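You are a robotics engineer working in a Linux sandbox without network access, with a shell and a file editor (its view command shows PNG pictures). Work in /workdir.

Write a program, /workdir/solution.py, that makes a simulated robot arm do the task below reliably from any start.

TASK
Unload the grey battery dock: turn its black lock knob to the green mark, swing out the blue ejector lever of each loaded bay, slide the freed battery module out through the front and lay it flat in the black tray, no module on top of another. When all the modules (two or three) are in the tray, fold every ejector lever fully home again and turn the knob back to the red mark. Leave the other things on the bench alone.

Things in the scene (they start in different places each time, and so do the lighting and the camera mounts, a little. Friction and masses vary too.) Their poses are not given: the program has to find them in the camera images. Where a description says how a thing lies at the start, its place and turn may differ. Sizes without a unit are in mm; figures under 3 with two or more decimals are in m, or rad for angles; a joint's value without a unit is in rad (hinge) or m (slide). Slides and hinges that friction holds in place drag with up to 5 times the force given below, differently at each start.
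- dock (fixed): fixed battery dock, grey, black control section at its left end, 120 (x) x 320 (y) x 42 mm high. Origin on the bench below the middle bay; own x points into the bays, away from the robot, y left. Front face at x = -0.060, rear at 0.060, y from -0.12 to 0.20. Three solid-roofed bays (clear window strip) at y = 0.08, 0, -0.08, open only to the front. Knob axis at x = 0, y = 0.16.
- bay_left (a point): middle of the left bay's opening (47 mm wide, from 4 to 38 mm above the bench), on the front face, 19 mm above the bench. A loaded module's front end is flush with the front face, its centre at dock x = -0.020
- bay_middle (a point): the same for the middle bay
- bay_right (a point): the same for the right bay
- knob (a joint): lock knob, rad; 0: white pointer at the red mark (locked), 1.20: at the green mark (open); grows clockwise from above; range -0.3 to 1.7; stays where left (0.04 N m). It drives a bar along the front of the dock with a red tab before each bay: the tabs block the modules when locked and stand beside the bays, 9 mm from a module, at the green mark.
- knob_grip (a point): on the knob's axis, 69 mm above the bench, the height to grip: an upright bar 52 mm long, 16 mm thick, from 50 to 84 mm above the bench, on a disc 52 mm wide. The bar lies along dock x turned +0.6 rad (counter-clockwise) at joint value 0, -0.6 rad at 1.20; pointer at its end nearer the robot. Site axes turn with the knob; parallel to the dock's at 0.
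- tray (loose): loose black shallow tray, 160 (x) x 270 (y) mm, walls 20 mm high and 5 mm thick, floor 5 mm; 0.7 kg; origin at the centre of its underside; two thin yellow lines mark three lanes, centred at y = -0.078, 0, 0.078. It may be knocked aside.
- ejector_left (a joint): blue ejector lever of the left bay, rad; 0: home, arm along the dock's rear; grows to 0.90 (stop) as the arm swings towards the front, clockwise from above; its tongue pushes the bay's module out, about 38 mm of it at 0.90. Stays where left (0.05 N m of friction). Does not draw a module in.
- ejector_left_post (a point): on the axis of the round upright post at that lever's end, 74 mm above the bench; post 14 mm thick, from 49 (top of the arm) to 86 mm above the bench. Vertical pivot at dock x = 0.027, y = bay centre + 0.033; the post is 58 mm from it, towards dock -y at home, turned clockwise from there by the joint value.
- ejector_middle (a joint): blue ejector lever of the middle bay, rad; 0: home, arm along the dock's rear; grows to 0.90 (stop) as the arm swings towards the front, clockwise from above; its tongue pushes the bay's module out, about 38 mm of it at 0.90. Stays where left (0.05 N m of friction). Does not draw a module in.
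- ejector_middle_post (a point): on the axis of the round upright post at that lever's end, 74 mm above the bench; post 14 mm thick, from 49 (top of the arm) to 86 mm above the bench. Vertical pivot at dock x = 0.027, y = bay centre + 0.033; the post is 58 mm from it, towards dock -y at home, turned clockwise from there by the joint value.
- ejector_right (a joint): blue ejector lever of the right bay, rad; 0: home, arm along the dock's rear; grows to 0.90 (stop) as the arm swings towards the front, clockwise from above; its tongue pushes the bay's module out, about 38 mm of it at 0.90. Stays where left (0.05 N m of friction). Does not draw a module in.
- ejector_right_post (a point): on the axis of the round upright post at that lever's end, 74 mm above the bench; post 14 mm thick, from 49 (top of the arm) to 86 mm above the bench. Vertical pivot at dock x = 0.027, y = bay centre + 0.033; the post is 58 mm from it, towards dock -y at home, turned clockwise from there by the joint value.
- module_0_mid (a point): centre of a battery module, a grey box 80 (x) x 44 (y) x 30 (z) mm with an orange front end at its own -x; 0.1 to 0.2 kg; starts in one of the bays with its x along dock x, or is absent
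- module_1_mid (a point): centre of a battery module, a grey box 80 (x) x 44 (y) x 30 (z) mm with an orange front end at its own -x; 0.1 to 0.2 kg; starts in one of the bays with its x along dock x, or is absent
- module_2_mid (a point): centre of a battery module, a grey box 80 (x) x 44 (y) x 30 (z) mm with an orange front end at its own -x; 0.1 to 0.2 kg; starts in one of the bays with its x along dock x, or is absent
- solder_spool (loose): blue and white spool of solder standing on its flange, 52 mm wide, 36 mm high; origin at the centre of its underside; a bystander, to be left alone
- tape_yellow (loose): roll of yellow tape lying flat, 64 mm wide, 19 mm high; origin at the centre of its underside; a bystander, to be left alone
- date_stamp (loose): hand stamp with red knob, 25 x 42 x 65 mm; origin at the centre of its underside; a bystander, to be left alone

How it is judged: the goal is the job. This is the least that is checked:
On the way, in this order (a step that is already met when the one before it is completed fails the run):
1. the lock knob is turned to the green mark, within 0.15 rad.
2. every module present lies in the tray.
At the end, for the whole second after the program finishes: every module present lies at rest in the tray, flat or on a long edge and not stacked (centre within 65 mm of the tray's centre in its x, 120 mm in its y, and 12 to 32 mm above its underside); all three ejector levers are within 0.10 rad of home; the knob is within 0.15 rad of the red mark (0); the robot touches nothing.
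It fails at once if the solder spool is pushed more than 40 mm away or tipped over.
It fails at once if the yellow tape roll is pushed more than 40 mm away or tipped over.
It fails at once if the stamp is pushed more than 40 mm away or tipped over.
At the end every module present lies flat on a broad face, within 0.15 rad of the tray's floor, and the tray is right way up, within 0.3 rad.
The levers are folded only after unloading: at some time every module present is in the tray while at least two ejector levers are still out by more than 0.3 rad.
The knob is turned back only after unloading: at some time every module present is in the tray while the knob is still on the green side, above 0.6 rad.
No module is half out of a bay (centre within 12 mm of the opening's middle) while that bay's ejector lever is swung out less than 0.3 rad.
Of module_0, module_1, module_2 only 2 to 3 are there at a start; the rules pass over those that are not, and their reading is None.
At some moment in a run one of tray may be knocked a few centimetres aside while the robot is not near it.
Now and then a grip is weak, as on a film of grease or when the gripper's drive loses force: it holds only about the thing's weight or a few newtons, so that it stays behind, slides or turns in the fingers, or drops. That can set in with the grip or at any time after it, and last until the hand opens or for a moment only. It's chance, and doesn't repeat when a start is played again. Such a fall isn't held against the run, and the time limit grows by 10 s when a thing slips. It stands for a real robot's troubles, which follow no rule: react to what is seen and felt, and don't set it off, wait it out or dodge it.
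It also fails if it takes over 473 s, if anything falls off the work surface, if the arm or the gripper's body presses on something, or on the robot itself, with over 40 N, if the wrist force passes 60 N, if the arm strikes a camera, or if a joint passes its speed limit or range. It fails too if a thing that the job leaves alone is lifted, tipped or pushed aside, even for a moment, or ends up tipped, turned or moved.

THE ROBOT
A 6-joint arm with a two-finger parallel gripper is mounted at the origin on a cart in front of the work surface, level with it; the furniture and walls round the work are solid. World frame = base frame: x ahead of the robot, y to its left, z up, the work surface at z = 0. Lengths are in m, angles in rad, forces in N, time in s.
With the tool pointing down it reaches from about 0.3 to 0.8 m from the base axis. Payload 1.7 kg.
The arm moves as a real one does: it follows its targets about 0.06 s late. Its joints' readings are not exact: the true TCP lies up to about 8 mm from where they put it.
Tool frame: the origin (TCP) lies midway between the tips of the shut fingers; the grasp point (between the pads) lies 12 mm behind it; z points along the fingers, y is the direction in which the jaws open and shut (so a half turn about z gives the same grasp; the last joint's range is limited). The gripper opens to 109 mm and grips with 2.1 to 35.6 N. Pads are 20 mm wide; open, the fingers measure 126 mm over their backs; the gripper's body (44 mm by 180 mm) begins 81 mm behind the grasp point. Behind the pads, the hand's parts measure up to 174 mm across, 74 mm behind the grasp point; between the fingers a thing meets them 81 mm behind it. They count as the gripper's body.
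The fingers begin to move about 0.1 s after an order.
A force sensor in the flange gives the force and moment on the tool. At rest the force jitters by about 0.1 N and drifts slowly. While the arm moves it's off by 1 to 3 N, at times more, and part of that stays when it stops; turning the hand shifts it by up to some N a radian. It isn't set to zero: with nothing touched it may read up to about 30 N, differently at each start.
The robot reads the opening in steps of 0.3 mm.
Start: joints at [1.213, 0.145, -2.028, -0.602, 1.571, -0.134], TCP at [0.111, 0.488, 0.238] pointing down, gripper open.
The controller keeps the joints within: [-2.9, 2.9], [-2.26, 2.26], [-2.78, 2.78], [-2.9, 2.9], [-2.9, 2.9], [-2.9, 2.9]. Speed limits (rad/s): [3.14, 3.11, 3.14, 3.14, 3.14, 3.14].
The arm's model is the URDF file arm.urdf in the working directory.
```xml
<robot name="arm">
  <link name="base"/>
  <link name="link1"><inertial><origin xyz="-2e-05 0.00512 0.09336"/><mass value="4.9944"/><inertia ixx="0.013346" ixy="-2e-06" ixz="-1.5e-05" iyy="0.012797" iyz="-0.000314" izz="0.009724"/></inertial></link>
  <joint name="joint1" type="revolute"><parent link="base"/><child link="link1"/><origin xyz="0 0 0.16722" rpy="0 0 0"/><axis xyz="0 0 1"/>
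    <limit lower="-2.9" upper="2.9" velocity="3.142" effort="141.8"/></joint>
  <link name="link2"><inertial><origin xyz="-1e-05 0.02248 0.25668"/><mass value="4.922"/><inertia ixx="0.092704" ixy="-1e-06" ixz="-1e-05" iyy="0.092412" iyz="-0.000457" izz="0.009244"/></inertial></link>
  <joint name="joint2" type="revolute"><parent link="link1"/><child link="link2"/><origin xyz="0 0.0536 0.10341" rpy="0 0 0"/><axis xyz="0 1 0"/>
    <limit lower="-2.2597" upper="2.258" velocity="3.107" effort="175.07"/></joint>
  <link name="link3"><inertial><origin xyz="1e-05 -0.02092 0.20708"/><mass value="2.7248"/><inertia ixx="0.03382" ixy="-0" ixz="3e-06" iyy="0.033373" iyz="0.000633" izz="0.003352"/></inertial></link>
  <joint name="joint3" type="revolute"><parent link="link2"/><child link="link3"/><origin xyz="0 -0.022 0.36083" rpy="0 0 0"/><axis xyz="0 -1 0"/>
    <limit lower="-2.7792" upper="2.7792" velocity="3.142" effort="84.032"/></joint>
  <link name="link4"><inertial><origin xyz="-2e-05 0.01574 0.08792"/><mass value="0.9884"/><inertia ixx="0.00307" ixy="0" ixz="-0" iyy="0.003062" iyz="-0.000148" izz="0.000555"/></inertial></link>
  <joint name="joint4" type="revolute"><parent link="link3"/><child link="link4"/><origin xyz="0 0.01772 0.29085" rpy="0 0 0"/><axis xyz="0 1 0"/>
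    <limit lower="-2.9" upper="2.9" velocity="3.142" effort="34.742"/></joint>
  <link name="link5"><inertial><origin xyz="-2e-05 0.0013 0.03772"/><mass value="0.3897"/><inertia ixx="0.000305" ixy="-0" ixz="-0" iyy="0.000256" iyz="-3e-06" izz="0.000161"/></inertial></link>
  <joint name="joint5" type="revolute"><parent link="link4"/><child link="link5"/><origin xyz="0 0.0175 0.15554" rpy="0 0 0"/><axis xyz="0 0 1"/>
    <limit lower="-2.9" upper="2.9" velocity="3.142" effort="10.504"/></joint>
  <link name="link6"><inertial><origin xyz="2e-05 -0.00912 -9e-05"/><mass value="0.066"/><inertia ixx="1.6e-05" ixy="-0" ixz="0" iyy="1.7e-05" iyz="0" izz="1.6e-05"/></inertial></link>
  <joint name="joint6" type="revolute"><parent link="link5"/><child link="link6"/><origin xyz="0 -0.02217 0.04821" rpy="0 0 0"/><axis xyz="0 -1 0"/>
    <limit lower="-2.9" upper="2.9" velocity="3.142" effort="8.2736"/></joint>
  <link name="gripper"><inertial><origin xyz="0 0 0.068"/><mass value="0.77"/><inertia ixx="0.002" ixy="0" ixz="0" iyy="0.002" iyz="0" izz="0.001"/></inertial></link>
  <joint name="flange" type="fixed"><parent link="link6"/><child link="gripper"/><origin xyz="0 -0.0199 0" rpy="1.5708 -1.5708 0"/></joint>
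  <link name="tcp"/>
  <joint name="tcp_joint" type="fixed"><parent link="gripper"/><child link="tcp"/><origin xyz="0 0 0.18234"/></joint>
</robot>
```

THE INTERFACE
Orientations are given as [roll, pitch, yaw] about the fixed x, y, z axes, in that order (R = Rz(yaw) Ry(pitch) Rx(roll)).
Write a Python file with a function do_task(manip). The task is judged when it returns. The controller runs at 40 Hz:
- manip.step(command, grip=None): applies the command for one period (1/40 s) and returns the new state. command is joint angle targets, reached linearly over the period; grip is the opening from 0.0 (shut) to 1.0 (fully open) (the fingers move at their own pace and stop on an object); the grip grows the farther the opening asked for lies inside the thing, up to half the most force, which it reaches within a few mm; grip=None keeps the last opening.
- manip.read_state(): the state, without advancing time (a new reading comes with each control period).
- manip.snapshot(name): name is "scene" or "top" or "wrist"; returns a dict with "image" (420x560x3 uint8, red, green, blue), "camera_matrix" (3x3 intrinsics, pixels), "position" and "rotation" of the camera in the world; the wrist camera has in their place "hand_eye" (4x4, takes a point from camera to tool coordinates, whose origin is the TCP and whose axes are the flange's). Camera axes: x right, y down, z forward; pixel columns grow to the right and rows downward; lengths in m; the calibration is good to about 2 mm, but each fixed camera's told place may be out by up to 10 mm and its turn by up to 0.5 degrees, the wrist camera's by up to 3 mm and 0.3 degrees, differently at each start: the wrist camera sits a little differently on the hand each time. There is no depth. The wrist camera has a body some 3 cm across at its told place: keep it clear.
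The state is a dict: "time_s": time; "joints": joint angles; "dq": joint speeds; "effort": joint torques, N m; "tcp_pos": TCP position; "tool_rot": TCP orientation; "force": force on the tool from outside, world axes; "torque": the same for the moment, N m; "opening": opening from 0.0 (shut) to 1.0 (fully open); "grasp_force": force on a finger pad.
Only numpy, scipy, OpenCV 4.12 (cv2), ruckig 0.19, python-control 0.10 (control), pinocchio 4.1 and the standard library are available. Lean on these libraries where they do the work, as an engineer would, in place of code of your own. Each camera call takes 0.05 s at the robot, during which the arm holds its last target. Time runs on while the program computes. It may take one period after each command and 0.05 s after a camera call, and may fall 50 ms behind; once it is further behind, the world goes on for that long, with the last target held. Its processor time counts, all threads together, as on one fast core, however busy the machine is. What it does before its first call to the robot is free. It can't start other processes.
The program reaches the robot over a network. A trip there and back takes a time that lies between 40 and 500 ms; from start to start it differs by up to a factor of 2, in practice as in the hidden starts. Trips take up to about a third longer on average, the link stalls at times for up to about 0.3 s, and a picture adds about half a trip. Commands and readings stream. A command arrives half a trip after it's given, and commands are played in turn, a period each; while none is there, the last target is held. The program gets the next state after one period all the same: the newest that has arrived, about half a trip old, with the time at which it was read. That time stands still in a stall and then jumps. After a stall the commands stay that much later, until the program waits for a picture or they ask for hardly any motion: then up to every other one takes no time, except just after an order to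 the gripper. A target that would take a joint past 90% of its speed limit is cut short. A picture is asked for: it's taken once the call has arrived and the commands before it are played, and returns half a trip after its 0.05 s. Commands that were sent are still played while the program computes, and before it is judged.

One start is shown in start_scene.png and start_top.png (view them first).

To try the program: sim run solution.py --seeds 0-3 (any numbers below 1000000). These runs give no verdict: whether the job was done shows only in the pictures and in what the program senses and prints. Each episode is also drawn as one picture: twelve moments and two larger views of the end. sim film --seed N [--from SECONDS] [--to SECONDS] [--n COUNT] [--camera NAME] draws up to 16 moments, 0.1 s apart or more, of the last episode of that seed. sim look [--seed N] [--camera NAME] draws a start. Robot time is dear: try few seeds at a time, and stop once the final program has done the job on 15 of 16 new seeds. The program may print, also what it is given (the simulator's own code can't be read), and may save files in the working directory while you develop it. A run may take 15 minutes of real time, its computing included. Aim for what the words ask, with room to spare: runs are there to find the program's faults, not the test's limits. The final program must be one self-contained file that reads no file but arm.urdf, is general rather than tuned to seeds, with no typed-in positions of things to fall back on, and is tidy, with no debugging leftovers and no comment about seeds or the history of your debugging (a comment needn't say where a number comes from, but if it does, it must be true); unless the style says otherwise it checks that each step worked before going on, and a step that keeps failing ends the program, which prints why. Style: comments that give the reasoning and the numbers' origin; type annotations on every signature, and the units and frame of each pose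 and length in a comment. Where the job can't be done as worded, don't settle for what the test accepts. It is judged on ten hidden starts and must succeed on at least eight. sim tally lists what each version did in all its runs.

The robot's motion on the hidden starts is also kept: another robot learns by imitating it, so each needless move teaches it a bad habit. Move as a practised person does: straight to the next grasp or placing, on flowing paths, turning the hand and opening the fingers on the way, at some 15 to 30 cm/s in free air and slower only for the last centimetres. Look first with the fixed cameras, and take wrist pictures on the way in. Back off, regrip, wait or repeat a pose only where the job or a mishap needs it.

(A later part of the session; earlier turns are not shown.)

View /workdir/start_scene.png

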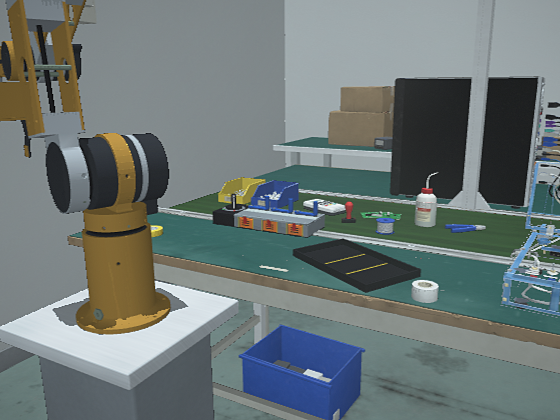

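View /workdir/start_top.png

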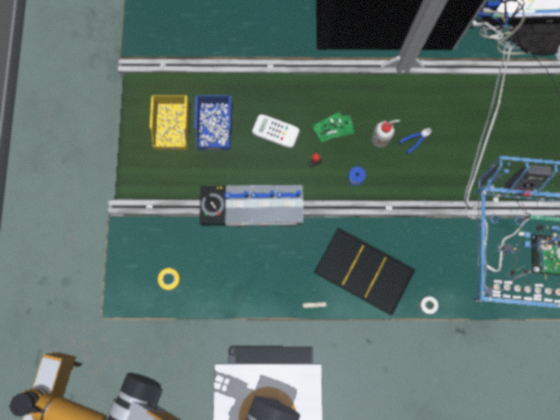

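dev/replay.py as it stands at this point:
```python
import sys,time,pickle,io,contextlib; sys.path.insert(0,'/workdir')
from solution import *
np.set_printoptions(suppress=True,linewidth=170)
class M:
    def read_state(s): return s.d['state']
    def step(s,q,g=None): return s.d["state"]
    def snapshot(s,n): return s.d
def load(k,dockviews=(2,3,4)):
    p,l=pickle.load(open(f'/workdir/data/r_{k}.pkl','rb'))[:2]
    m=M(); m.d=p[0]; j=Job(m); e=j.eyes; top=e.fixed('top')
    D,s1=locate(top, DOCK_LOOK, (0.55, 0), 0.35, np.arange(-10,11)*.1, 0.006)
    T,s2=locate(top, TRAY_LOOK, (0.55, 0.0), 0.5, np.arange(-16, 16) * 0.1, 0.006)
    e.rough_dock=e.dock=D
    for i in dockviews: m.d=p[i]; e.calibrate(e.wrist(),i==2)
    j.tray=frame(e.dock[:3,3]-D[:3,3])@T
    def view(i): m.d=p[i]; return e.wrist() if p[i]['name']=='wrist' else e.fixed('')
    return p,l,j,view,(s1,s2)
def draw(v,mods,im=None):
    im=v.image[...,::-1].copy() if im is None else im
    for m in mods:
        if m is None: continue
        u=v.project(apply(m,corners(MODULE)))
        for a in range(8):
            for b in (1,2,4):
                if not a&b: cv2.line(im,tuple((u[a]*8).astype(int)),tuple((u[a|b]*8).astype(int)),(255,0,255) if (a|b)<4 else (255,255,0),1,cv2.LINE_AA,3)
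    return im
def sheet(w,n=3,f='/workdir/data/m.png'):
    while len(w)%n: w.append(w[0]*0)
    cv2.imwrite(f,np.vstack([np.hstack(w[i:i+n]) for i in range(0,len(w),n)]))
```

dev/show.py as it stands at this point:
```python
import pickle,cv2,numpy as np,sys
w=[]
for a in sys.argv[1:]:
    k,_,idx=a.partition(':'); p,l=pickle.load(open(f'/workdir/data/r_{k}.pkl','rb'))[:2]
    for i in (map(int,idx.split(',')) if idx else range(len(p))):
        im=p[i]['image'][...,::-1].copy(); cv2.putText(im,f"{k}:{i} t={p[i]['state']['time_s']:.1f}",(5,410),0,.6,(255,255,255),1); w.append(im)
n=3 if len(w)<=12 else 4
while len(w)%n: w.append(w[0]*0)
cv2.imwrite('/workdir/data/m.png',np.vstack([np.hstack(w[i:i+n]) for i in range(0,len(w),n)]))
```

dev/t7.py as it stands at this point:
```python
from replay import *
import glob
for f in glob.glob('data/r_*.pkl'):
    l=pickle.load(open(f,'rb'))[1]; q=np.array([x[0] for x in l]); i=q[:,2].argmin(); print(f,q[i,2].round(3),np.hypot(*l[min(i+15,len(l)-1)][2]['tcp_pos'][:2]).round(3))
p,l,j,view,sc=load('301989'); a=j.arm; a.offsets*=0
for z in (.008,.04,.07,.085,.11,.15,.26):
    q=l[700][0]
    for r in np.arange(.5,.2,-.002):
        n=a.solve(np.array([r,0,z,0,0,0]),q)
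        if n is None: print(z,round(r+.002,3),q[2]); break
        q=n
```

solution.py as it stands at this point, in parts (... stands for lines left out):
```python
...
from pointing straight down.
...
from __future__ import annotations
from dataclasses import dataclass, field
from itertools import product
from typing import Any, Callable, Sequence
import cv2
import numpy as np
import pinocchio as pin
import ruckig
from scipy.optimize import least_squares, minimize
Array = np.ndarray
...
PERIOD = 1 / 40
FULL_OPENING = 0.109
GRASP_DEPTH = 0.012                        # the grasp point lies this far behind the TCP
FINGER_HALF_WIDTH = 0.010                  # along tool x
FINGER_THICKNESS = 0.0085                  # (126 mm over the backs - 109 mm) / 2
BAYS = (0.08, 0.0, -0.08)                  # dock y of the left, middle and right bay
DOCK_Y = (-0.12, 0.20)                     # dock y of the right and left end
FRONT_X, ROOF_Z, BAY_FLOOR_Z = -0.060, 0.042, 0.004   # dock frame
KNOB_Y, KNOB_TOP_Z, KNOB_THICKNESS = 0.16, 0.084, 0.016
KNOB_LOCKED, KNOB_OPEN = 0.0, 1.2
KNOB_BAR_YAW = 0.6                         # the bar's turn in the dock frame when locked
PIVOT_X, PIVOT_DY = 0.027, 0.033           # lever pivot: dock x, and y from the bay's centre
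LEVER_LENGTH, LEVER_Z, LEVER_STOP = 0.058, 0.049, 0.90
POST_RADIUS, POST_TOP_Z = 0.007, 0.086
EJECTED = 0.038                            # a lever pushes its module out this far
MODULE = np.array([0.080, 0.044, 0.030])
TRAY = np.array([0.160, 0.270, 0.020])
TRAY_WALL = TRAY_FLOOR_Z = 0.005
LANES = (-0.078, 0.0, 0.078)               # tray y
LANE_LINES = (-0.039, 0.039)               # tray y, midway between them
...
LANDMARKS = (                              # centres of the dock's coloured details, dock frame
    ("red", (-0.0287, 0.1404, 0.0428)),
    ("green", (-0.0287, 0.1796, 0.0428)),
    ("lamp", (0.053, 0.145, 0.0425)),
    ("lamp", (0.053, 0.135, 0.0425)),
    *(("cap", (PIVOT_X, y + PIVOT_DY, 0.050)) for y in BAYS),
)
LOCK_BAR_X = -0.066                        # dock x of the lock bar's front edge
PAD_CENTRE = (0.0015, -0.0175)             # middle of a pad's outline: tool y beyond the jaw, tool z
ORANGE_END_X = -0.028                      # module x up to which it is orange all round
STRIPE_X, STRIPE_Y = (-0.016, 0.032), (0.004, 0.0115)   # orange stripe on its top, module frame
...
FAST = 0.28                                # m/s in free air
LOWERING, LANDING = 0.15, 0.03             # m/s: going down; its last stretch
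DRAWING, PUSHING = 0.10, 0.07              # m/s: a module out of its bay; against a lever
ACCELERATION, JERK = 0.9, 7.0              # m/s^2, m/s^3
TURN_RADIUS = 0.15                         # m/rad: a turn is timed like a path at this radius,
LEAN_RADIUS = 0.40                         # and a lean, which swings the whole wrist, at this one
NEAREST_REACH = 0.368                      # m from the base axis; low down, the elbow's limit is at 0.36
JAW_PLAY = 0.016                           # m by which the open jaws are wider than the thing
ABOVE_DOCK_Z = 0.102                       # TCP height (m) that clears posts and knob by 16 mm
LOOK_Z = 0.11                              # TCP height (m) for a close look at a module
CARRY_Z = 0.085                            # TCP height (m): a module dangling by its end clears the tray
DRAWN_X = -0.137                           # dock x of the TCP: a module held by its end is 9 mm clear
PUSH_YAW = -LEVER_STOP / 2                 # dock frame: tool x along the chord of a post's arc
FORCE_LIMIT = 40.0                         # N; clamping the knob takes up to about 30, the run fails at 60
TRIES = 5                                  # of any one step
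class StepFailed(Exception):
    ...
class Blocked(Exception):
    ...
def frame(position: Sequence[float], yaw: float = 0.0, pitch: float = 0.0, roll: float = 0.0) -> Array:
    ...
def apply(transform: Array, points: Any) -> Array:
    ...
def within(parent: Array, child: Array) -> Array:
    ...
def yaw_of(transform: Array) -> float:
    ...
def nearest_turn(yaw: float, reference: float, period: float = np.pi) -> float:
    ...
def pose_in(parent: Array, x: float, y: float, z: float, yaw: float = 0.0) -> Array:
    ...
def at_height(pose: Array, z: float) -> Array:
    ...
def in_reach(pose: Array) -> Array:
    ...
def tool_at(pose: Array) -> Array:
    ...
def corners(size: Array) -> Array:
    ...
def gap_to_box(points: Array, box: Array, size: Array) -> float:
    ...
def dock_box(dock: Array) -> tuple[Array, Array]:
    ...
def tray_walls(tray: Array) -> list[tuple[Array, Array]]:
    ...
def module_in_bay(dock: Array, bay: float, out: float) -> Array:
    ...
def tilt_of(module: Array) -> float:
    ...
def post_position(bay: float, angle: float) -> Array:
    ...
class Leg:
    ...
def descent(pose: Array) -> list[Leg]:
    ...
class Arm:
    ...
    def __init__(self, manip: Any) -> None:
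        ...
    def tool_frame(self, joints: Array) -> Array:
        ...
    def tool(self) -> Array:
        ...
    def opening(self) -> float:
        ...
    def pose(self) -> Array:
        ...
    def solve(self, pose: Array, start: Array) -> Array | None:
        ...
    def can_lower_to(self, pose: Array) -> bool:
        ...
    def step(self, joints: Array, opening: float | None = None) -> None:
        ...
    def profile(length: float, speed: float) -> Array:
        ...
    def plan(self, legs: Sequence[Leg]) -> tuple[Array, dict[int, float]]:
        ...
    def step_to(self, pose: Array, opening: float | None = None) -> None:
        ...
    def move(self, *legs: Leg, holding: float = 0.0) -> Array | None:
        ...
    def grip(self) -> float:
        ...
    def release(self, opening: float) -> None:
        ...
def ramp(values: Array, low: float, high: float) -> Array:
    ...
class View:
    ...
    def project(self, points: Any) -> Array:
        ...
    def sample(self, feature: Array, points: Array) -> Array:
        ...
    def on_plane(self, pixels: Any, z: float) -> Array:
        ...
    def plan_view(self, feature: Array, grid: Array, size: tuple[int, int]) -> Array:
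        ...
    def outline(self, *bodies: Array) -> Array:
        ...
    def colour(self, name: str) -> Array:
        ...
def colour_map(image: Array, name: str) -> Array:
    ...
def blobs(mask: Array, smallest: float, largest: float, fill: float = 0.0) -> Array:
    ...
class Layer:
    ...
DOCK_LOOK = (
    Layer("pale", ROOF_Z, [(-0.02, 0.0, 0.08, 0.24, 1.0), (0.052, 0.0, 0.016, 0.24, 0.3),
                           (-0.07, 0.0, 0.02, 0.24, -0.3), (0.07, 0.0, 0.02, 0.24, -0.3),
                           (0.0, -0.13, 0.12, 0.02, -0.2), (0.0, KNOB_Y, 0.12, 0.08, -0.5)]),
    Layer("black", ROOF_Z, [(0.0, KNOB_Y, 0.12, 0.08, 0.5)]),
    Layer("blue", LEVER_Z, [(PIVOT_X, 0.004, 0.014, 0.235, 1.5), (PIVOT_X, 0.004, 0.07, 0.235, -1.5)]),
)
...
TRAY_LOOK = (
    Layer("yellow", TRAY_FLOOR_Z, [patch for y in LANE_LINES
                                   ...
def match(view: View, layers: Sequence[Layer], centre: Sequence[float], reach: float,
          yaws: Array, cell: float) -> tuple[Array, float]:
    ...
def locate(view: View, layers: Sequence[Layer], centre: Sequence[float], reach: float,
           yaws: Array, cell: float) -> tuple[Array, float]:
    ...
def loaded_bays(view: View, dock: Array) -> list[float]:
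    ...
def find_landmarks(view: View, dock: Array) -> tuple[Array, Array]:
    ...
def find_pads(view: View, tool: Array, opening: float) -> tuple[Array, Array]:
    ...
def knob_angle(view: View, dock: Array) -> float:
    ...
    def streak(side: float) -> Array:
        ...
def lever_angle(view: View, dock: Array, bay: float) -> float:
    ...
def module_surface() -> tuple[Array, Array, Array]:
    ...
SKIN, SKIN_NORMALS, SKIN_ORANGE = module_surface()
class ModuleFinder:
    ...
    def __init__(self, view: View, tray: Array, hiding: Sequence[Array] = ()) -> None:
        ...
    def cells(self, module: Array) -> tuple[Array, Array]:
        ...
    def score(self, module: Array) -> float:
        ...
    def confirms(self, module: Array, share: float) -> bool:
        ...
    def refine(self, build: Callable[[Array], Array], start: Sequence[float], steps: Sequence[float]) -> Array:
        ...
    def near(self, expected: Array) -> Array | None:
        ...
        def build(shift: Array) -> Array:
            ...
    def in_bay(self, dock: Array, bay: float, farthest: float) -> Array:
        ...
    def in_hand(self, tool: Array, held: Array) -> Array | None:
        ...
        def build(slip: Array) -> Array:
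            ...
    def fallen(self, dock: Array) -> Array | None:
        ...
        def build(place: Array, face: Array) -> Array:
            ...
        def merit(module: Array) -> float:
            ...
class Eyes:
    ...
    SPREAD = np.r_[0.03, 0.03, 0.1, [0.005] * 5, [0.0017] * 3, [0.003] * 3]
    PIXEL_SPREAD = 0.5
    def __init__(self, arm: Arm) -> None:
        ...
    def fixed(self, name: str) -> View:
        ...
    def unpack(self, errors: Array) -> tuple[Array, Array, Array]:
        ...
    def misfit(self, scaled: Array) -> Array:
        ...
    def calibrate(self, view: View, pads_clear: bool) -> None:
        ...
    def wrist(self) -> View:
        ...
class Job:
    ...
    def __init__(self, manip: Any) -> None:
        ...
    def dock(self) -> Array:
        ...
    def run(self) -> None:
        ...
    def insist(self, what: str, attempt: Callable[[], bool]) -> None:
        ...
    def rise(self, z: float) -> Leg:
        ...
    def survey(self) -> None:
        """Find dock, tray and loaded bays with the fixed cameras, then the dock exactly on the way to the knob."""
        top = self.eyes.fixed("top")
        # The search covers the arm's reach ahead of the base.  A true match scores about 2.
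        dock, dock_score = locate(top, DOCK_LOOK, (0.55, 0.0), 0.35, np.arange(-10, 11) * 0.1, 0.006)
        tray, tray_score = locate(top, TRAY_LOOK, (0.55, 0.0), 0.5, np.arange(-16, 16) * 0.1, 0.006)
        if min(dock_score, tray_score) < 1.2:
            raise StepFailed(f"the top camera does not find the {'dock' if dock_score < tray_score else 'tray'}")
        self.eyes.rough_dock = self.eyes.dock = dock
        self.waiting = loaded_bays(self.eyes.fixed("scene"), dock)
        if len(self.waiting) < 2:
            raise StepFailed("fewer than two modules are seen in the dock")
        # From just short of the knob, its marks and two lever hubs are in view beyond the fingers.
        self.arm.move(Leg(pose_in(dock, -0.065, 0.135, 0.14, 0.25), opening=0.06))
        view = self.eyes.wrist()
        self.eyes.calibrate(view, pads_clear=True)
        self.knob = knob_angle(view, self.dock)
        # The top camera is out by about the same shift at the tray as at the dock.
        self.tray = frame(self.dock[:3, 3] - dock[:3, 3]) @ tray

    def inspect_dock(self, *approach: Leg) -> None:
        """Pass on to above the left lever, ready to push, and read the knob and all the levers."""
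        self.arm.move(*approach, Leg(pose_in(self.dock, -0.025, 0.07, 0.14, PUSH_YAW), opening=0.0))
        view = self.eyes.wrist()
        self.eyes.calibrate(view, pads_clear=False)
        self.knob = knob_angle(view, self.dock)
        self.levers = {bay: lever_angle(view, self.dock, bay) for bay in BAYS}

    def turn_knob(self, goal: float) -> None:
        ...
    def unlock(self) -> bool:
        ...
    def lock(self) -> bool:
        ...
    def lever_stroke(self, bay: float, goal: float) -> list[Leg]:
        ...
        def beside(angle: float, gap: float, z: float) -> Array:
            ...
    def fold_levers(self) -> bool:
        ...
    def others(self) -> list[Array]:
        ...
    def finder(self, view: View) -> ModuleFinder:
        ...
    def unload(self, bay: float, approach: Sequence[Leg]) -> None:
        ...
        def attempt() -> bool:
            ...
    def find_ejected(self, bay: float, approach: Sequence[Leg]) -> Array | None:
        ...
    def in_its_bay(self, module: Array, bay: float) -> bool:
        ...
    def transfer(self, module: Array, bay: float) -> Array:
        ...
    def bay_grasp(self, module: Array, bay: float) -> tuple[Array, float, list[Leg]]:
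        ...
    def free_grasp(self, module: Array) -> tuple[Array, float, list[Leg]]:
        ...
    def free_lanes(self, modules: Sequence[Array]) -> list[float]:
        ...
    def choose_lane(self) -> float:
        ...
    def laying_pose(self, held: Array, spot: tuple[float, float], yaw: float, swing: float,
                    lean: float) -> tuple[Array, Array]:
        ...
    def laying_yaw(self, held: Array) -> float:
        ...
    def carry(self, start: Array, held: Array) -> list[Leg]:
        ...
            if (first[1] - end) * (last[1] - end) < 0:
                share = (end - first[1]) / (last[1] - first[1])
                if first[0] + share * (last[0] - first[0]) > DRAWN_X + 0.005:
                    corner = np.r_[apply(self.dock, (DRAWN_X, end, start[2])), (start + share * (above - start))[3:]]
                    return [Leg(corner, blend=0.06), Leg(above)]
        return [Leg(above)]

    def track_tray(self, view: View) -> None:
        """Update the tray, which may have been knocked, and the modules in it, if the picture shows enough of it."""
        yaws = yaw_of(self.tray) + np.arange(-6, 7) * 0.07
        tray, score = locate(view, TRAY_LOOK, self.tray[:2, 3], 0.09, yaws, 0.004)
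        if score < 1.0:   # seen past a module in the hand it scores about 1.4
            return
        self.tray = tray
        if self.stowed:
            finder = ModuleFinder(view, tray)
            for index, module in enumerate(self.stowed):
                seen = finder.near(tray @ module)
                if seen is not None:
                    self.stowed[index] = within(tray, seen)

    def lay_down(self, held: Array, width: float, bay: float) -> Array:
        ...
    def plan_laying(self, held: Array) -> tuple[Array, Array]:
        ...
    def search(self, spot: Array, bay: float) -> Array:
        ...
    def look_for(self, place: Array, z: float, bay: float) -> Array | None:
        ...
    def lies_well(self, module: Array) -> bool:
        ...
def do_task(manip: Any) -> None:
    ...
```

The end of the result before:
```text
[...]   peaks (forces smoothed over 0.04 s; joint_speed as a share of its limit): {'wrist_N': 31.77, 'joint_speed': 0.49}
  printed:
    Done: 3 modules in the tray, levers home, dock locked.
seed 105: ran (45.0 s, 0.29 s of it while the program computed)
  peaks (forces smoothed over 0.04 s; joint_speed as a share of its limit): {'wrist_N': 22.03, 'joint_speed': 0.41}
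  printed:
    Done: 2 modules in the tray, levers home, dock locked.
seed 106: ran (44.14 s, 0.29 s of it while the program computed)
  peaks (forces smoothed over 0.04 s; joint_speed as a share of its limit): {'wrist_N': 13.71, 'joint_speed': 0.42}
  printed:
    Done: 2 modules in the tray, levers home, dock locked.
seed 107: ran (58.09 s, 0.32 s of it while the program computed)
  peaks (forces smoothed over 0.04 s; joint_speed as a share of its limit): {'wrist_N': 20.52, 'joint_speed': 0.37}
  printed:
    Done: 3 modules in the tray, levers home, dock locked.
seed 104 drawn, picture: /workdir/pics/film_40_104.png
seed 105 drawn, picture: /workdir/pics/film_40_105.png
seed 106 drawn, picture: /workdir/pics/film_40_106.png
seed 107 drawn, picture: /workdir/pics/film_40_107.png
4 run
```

```bash
cd /workdir; cat > dev/ends.py <<'E'
import cv2,numpy as np,glob,sys,os
w=[]
for s in sys.argv[1:]:
    im=cv2.imread(max(glob.glob(f'/workdir/pics/film_*_{s}.png'),key=os.path.getmtime))
    top=cv2.resize(im[790:1030,740:1100],(600,400),interpolation=cv2.INTER_CUBIC)
    a=cv2.resize(im[85:145,100:200],(333,200),interpolation=cv2.INTER_CUBIC); b=cv2.resize(im[535:595,1000:1100],(333,200),interpolation=cv2.INTER_CUBIC)
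    t=np.hstack([top,np.vstack([a,b])]); cv2.putText(t,s,(5,25),0,.9,(255,255,255),2); w.append(t)
cv2.imwrite('/workdir/data/m.png',np.vstack([np.hstack(w[i:i+2]) for i in range(0,len(w),2)]))
E
python3 dev/ends.py 100 101 102 103 104 105 106 107
```

View /workdir/data/m.png

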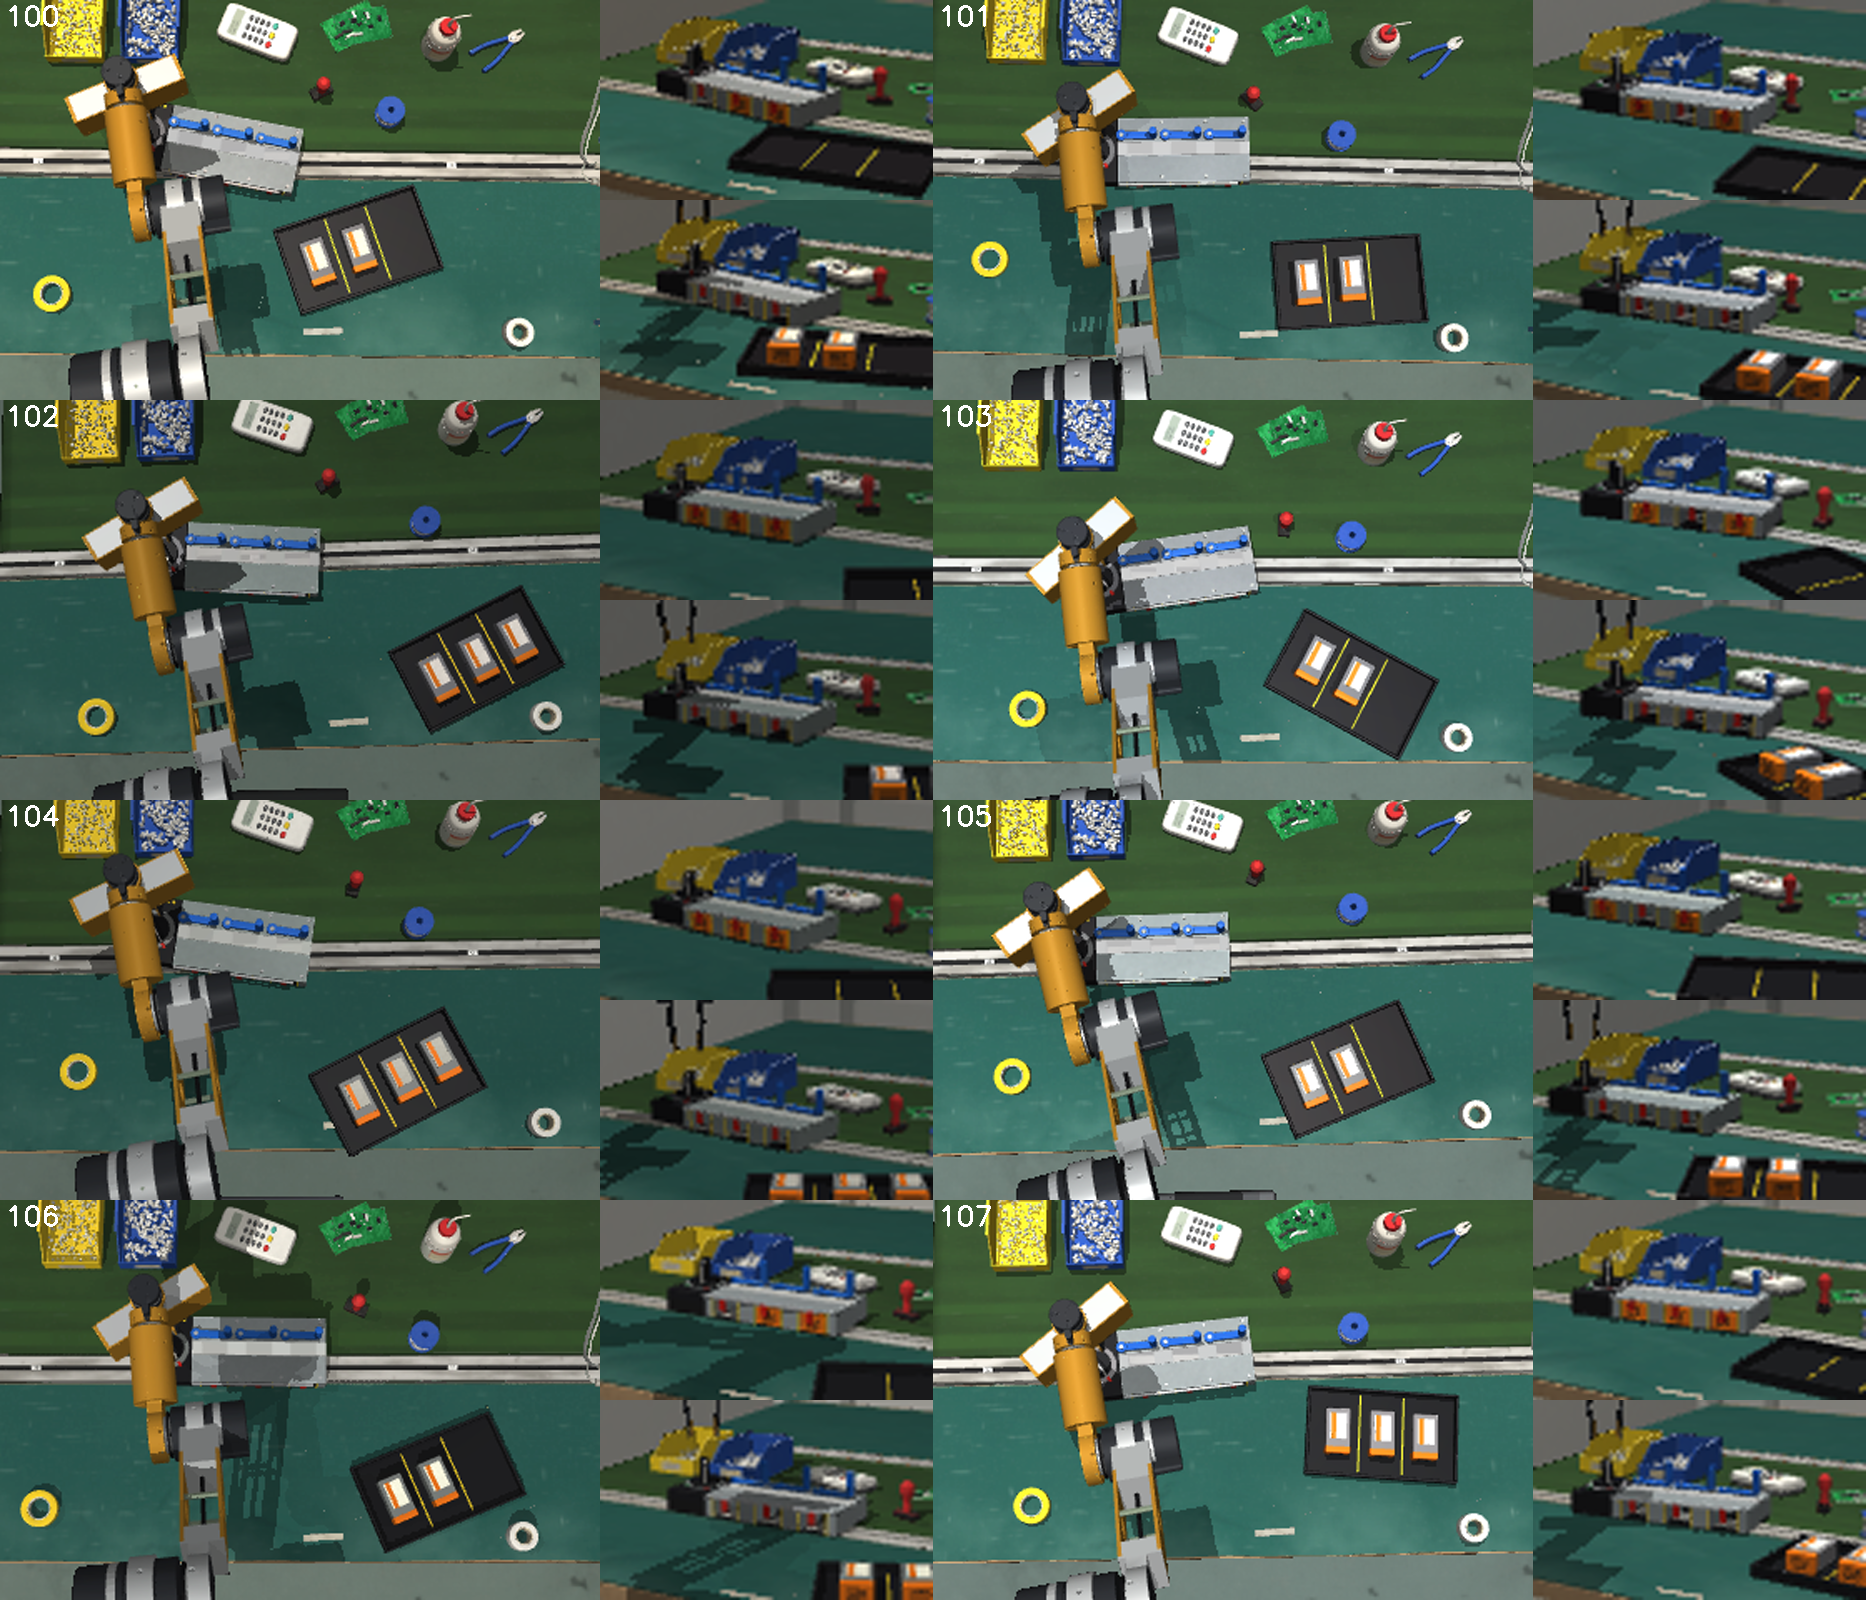

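```bash
cd /workdir; sim run solution.py --seeds 108-111 | grep -v drawn; sim run solution.py --seeds 112-115 | grep -v drawn; python3 dev/ends.py 108 109 110 111 112 113 114 115
```

View /workdir/data/m.png

```text
seed 108: ran (62.18 s, 0.46 s of it while the program computed)
  peaks (forces smoothed over 0.04 s; joint_speed as a share of its limit): {'wrist_N': 22.53, 'joint_speed': 0.37}
  printed:
    Done: 3 modules in the tray, levers home, dock locked.
seed 109: ran (65.98 s, 0.5 s of it while the program computed)
  peaks (forces smoothed over 0.04 s; joint_speed as a share of its limit): {'wrist_N': 22.39, 'joint_speed': 0.37}
  printed:
    Done: 3 modules in the tray, levers home, dock locked.
seed 110: ran (47.5 s, 0.29 s of it while the program computed)
  peaks (forces smoothed over 0.04 s; joint_speed as a share of its limit): {'wrist_N': 18.88, 'joint_speed': 0.37}
  printed:
    Done: 2 modules in the tray, levers home, dock locked.
seed 111: ran (47.63 s, 0.38 s of it while the program computed)
  peaks (forces smoothed over 0.04 s; joint_speed as a share of its limit): {'wrist_N': 18.66, 'joint_speed': 0.37}
  printed:
    Done: 2 modules in the tray, levers home, dock locked.
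4 run
seed 112: ran (63.32 s, 0.41 s of it while the program computed)
  peaks (forces smoothed over 0.04 s; joint_speed as a share of its limit): {'wrist_N': 22.91, 'joint_speed': 0.44}
  printed:
    Done: 3 modules in the tray, levers home, dock locked.
seed 113: ran (55.99 s, 0.66 s of it while the program computed)
  peaks (forces smoothed over 0.04 s; joint_speed as a share of its limit): {'wrist_N': 24.88, 'joint_speed': 0.47}
  printed:
    Done: 3 modules in the tray, levers home, dock locked.
seed 114: ran (57.39 s, 0.42 s of it while the program computed)
  peaks (forces smoothed over 0.04 s; joint_speed as a share of its limit): {'wrist_N': 18.91, 'joint_speed': 0.38}
  printed:
    Done: 3 modules in the tray, levers home, dock locked.
seed 115: ran (66.25 s, 0.67 s of it while the program computed)
  peaks (forces smoothed over 0.04 s; joint_speed as a share of its limit): {'wrist_N': 20.92, 'joint_speed': 0.37}
  printed:
    Unloading the bay at dock y = -0.08: not achieved yet.
    Done: 3 modules in the tray, levers home, dock locked.
4 run
```

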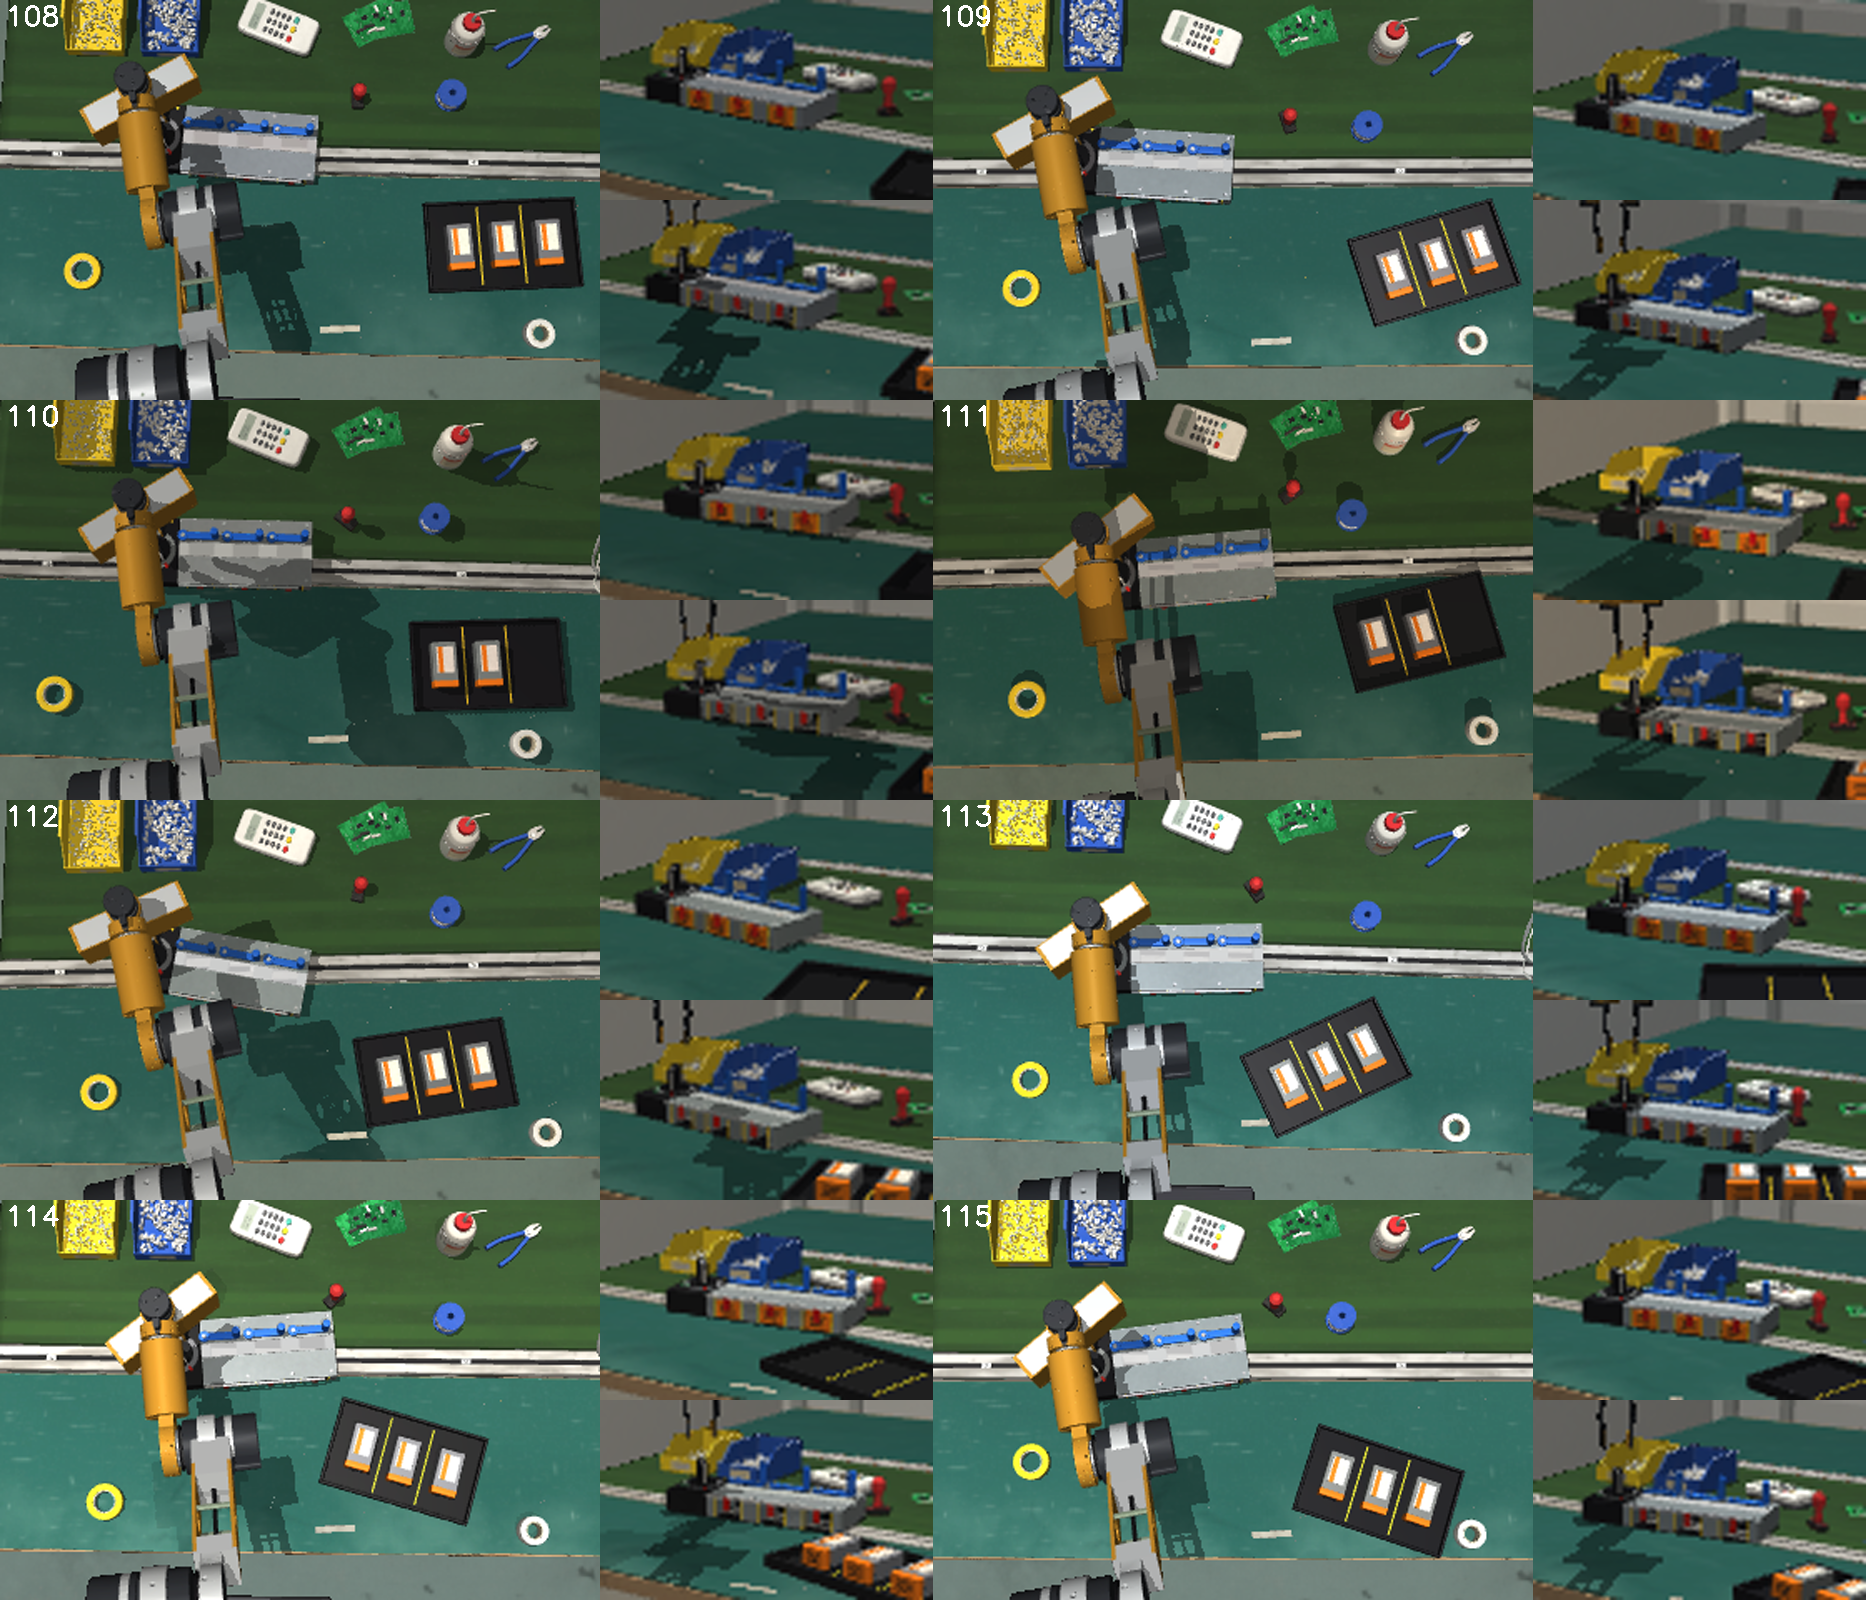

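```bash
cd /workdir; sim film --seed 115 --from 16 --to 31 --n 16 --camera wrist; sim film --seed 114 --from 12.5 --to 15.5 --n 12 --camera wrist; sim tally solution.py
```

```text
picture: /workdir/pics/part_3_115.png
picture: /workdir/pics/part_4_114.png
versions 1-1: 1 runs
version 2, dev/probe1.py: 1 runs, on seeds 0; peak wrist force 1 N, highest fall 0 mm, largest shift of a thing to be left alone 0 mm
version 3, dev/run.py: 3 runs, on seeds 0-2; peak wrist force 35 N, highest fall 0 mm, largest shift of a thing to be left alone 0 mm
version 4, dev/run.py: 3 runs, on seeds 0-2; peak wrist force 21 N, highest fall 14 mm, largest shift of a thing to be left alone 0 mm
version 5, dev/run.py: 4 runs, on seeds 0-3; peak wrist force 27 N, highest fall 0 mm, largest shift of a thing to be left alone 0 mm
version 6, dev/iA.py: 2 runs, on seeds 4-5; peak wrist force 16 N, highest fall 50 mm, largest shift of a thing to be left alone 0 mm
version 7, dev/iB.py: 2 runs, on seeds 6-7; peak wrist force 23 N, highest fall 52 mm, largest shift of a thing to be left alone 0 mm
version 8, dev/iC.py: 2 runs, on seeds 8-9; peak wrist force 20 N, highest fall 9 mm, largest shift of a thing to be left alone 0 mm
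version 9, dev/iB.py: 2 runs, on seeds 7,10; peak wrist force 22 N, highest fall 61 mm, largest shift of a thing to be left alone 0 mm
version 10, dev/run.py: 6 runs, on seeds 7,11-15; peak wrist force 24 N, highest fall 0 mm, largest shift of a thing to be left alone 0 mm
version 11, dev/run.py: 4 runs, on seeds 16-19; peak wrist force 32 N, highest fall 0 mm, largest shift of a thing to be left alone 0 mm
version 12, dev/run.py: 2 runs, on seeds 17,19; peak wrist force 29 N, highest fall 0 mm, largest shift of a thing to be left alone 0 mm
version 13, solution.py as it stands: 16 runs, on seeds 100-115; peak wrist force 32 N, highest fall 2 mm, largest shift of a thing to be left alone 0 mm
```

View /workdir/pics/part_3_115.png

View /workdir/pics/part_4_114.png

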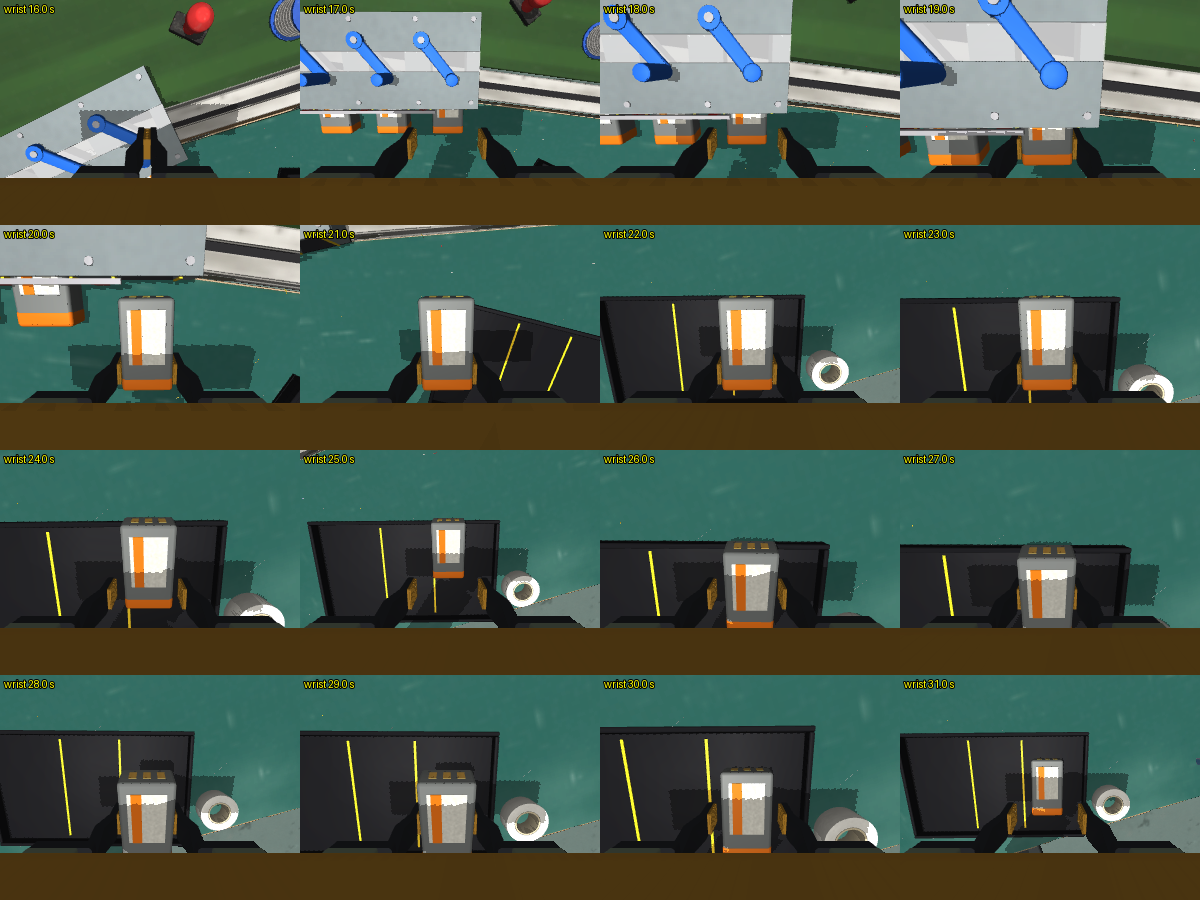

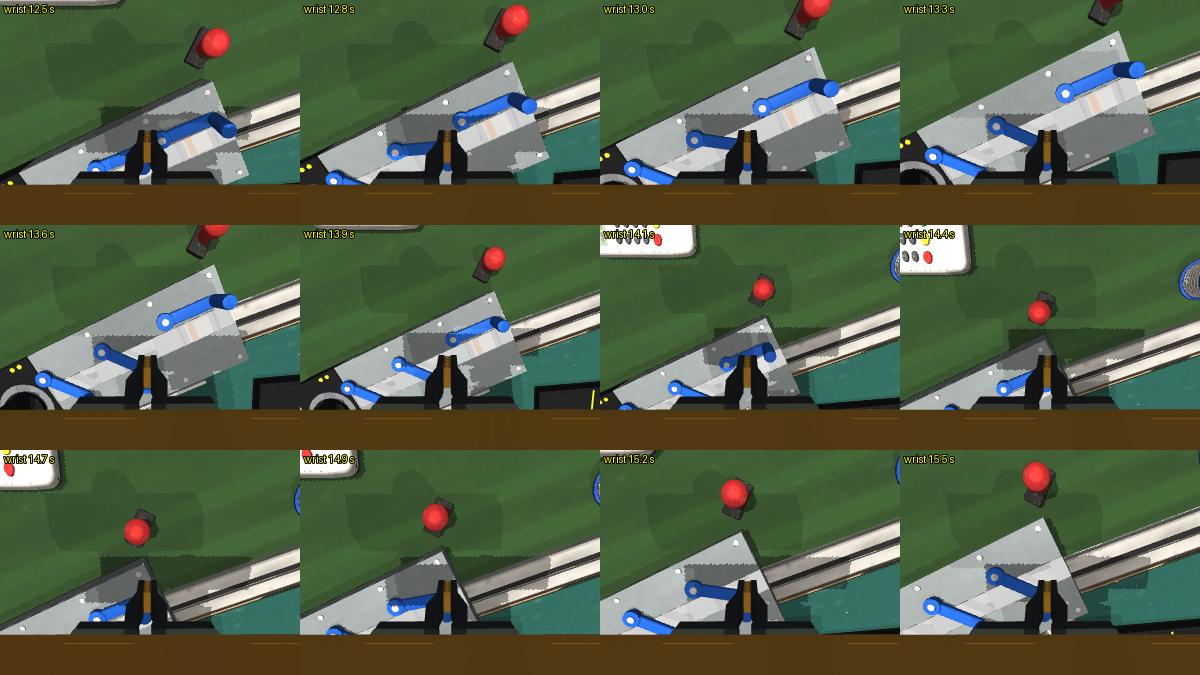

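```bash
cd /workdir; python3 - <<'E'
s=open('solution.py').read()
def rep(a,b,n=1):
    global s
    assert s.count(a)==n,a
    s=s.replace(a,b)
rep('''    def track_tray(self, view: View) -> None:
        """Update the tray, which may have been knocked, and the modules in it, if the picture shows enough of it."""''','''    def track_tray(self, view: View, least_score: float = 1.0) -> None:
        """Update the tray, which may have been knocked, and the modules in it, if the picture shows enough of it.

        In full view it scores about 2, of which each lane line gives about 0.5.
        """''')
rep('''        if score < 1.0:   # seen past a module in the hand it scores about 1.4
''','''        if score < least_score:
''')
rep('''        view = self.eyes.wrist()
        self.track_tray(view)
        if self.arm.opening()''','''        view = self.eyes.wrist()
        self.track_tray(view, least_score=0.5)   # the tray is surely below, but the module may hide a line
        if self.arm.opening()''')
open('solution.py','w').write(s)
E
cat solution.py dev/rec.py > dev/run.py; sim run dev/run.py --seeds 115 | tee /tmp/o; K=$(grep -o 'rec [0-9]*' /tmp/o | cut -c5-)
cat > dev/t9.py <<'E'
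from replay import *
import glob
# every recorded look with a module in hand: best score, and the runner-up one lane to either side
for f in sorted(glob.glob('data/r_*.pkl')):
    k=f[7:-4]; p,l,j,view,sc=load(k); out=[]
    for i in range(5,len(p)):
        if p[i]['name']!='wrist' or np.linalg.norm(p[i]['state']['tcp_pos'][:2]-j.tray[:2,3])>.17: continue
        v=view(i)
        if p[i]['state']['grasp_force']>5:
            yaws=yaw_of(j.tray)+np.arange(-6,7)*.07; T,s=locate(v,TRAY_LOOK,j.tray[:2,3],.09,yaws,.004)
            alt=max(locate(v,TRAY_LOOK,apply(T,(0,d,0))[:2],.012,yaws,.004)[1] for d in (-.078,.078))
            out.append(f"{s:.2f}/{alt:.2f}/{np.linalg.norm(T[:2,3]-j.tray[:2,3])*1e3:.0f}mm")
            j.track_tray(v,.5)
        else: j.track_tray(v)
    print(k,*out)
E
python3 dev/t9.py
```

```text
seed 115: ran (60.58 s, 0.61 s of it while the program computed)
  peaks (forces smoothed over 0.04 s; joint_speed as a share of its limit): {'wrist_N': 17.62, 'joint_speed': 0.37}
  printed:
      t=24.7 lies True [ 0.001 -0.078  0.02 ] 0.0 tray [ 0.403 -0.326] -0.33
      t=35.1 lies True [0.    0.001 0.02 ] 0.0 tray [ 0.4   -0.325] -0.31
      t=45.5 lies True [-0.001  0.079  0.02 ] 0.0 tray [ 0.401 -0.327] -0.33
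      levers [0.025 0.008 0.003] knob 0.003 err [4, 4, 7, -5, 4, -1, -3, 0, -2, 0, -3, 2, -1, 0]
    Done: 3 modules in the tray, levers home, dock locked.
    rec 284076
seed 115 drawn, picture: /workdir/pics/film_49_115.png
1 run
274881 1.64/1.00/2mm 1.32/0.71/1mm 1.55/0.96/0mm
275979 1.38/1.02/4mm 1.69/0.95/36mm 1.66/1.00/1mm
279097 1.39/1.01/1mm 1.50/0.80/1mm 1.41/0.99/14mm
279144 1.46/0.86/1mm 1.10/0.93/1mm 1.43/1.01/22mm 1.60/0.93/2mm
279520 1.53/0.98/4mm 1.48/0.86/32mm 1.51/0.89/1mm
280361 1.40/0.94/3mm 1.61/0.89/47mm 1.36/0.84/0mm
280494 1.45/0.88/3mm 0.30/0.14/2mm 0.91/0.64/31mm 1.41/0.77/1mm 1.55/0.93/2mm
282843 1.64/0.99/35mm 1.71/0.98/0mm
284076 0.98/0.67/45mm 1.37/0.83/0mm 1.73/0.99/1mm
286064 1.32/0.96/1mm 1.27/0.79/0mm 1.50/0.89/26mm
286372 1.81/1.07/44mm 1.25/0.58/1mm 1.71/0.95/1mm
287375 1.70/1.12/50mm 1.41/0.83/1mm 1.59/0.93/1mm
291453 1.52/0.73/1mm 1.75/0.95/1mm
293276 1.30/0.63/3mm 1.63/0.96/1mm
298728 1.57/0.82/1mm 1.45/0.88/31mm
301674 1.35/0.77/2mm 1.60/0.88/0mm
301989 1.09/0.77/60mm 1.46/0.89/1mm 1.74/1.07/3mm
304061 1.54/0.96/3mm 1.31/0.73/1mm 1.58/0.96/1mm
304685 1.41/1.05/3mm 1.37/0.76/1mm 1.49/0.94/0mm
306238 1.37/0.97/3mm 1.41/0.78/1mm 1.47/0.92/14mm
306845 1.35/0.84/1mm 1.76/1.07/2mm
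```

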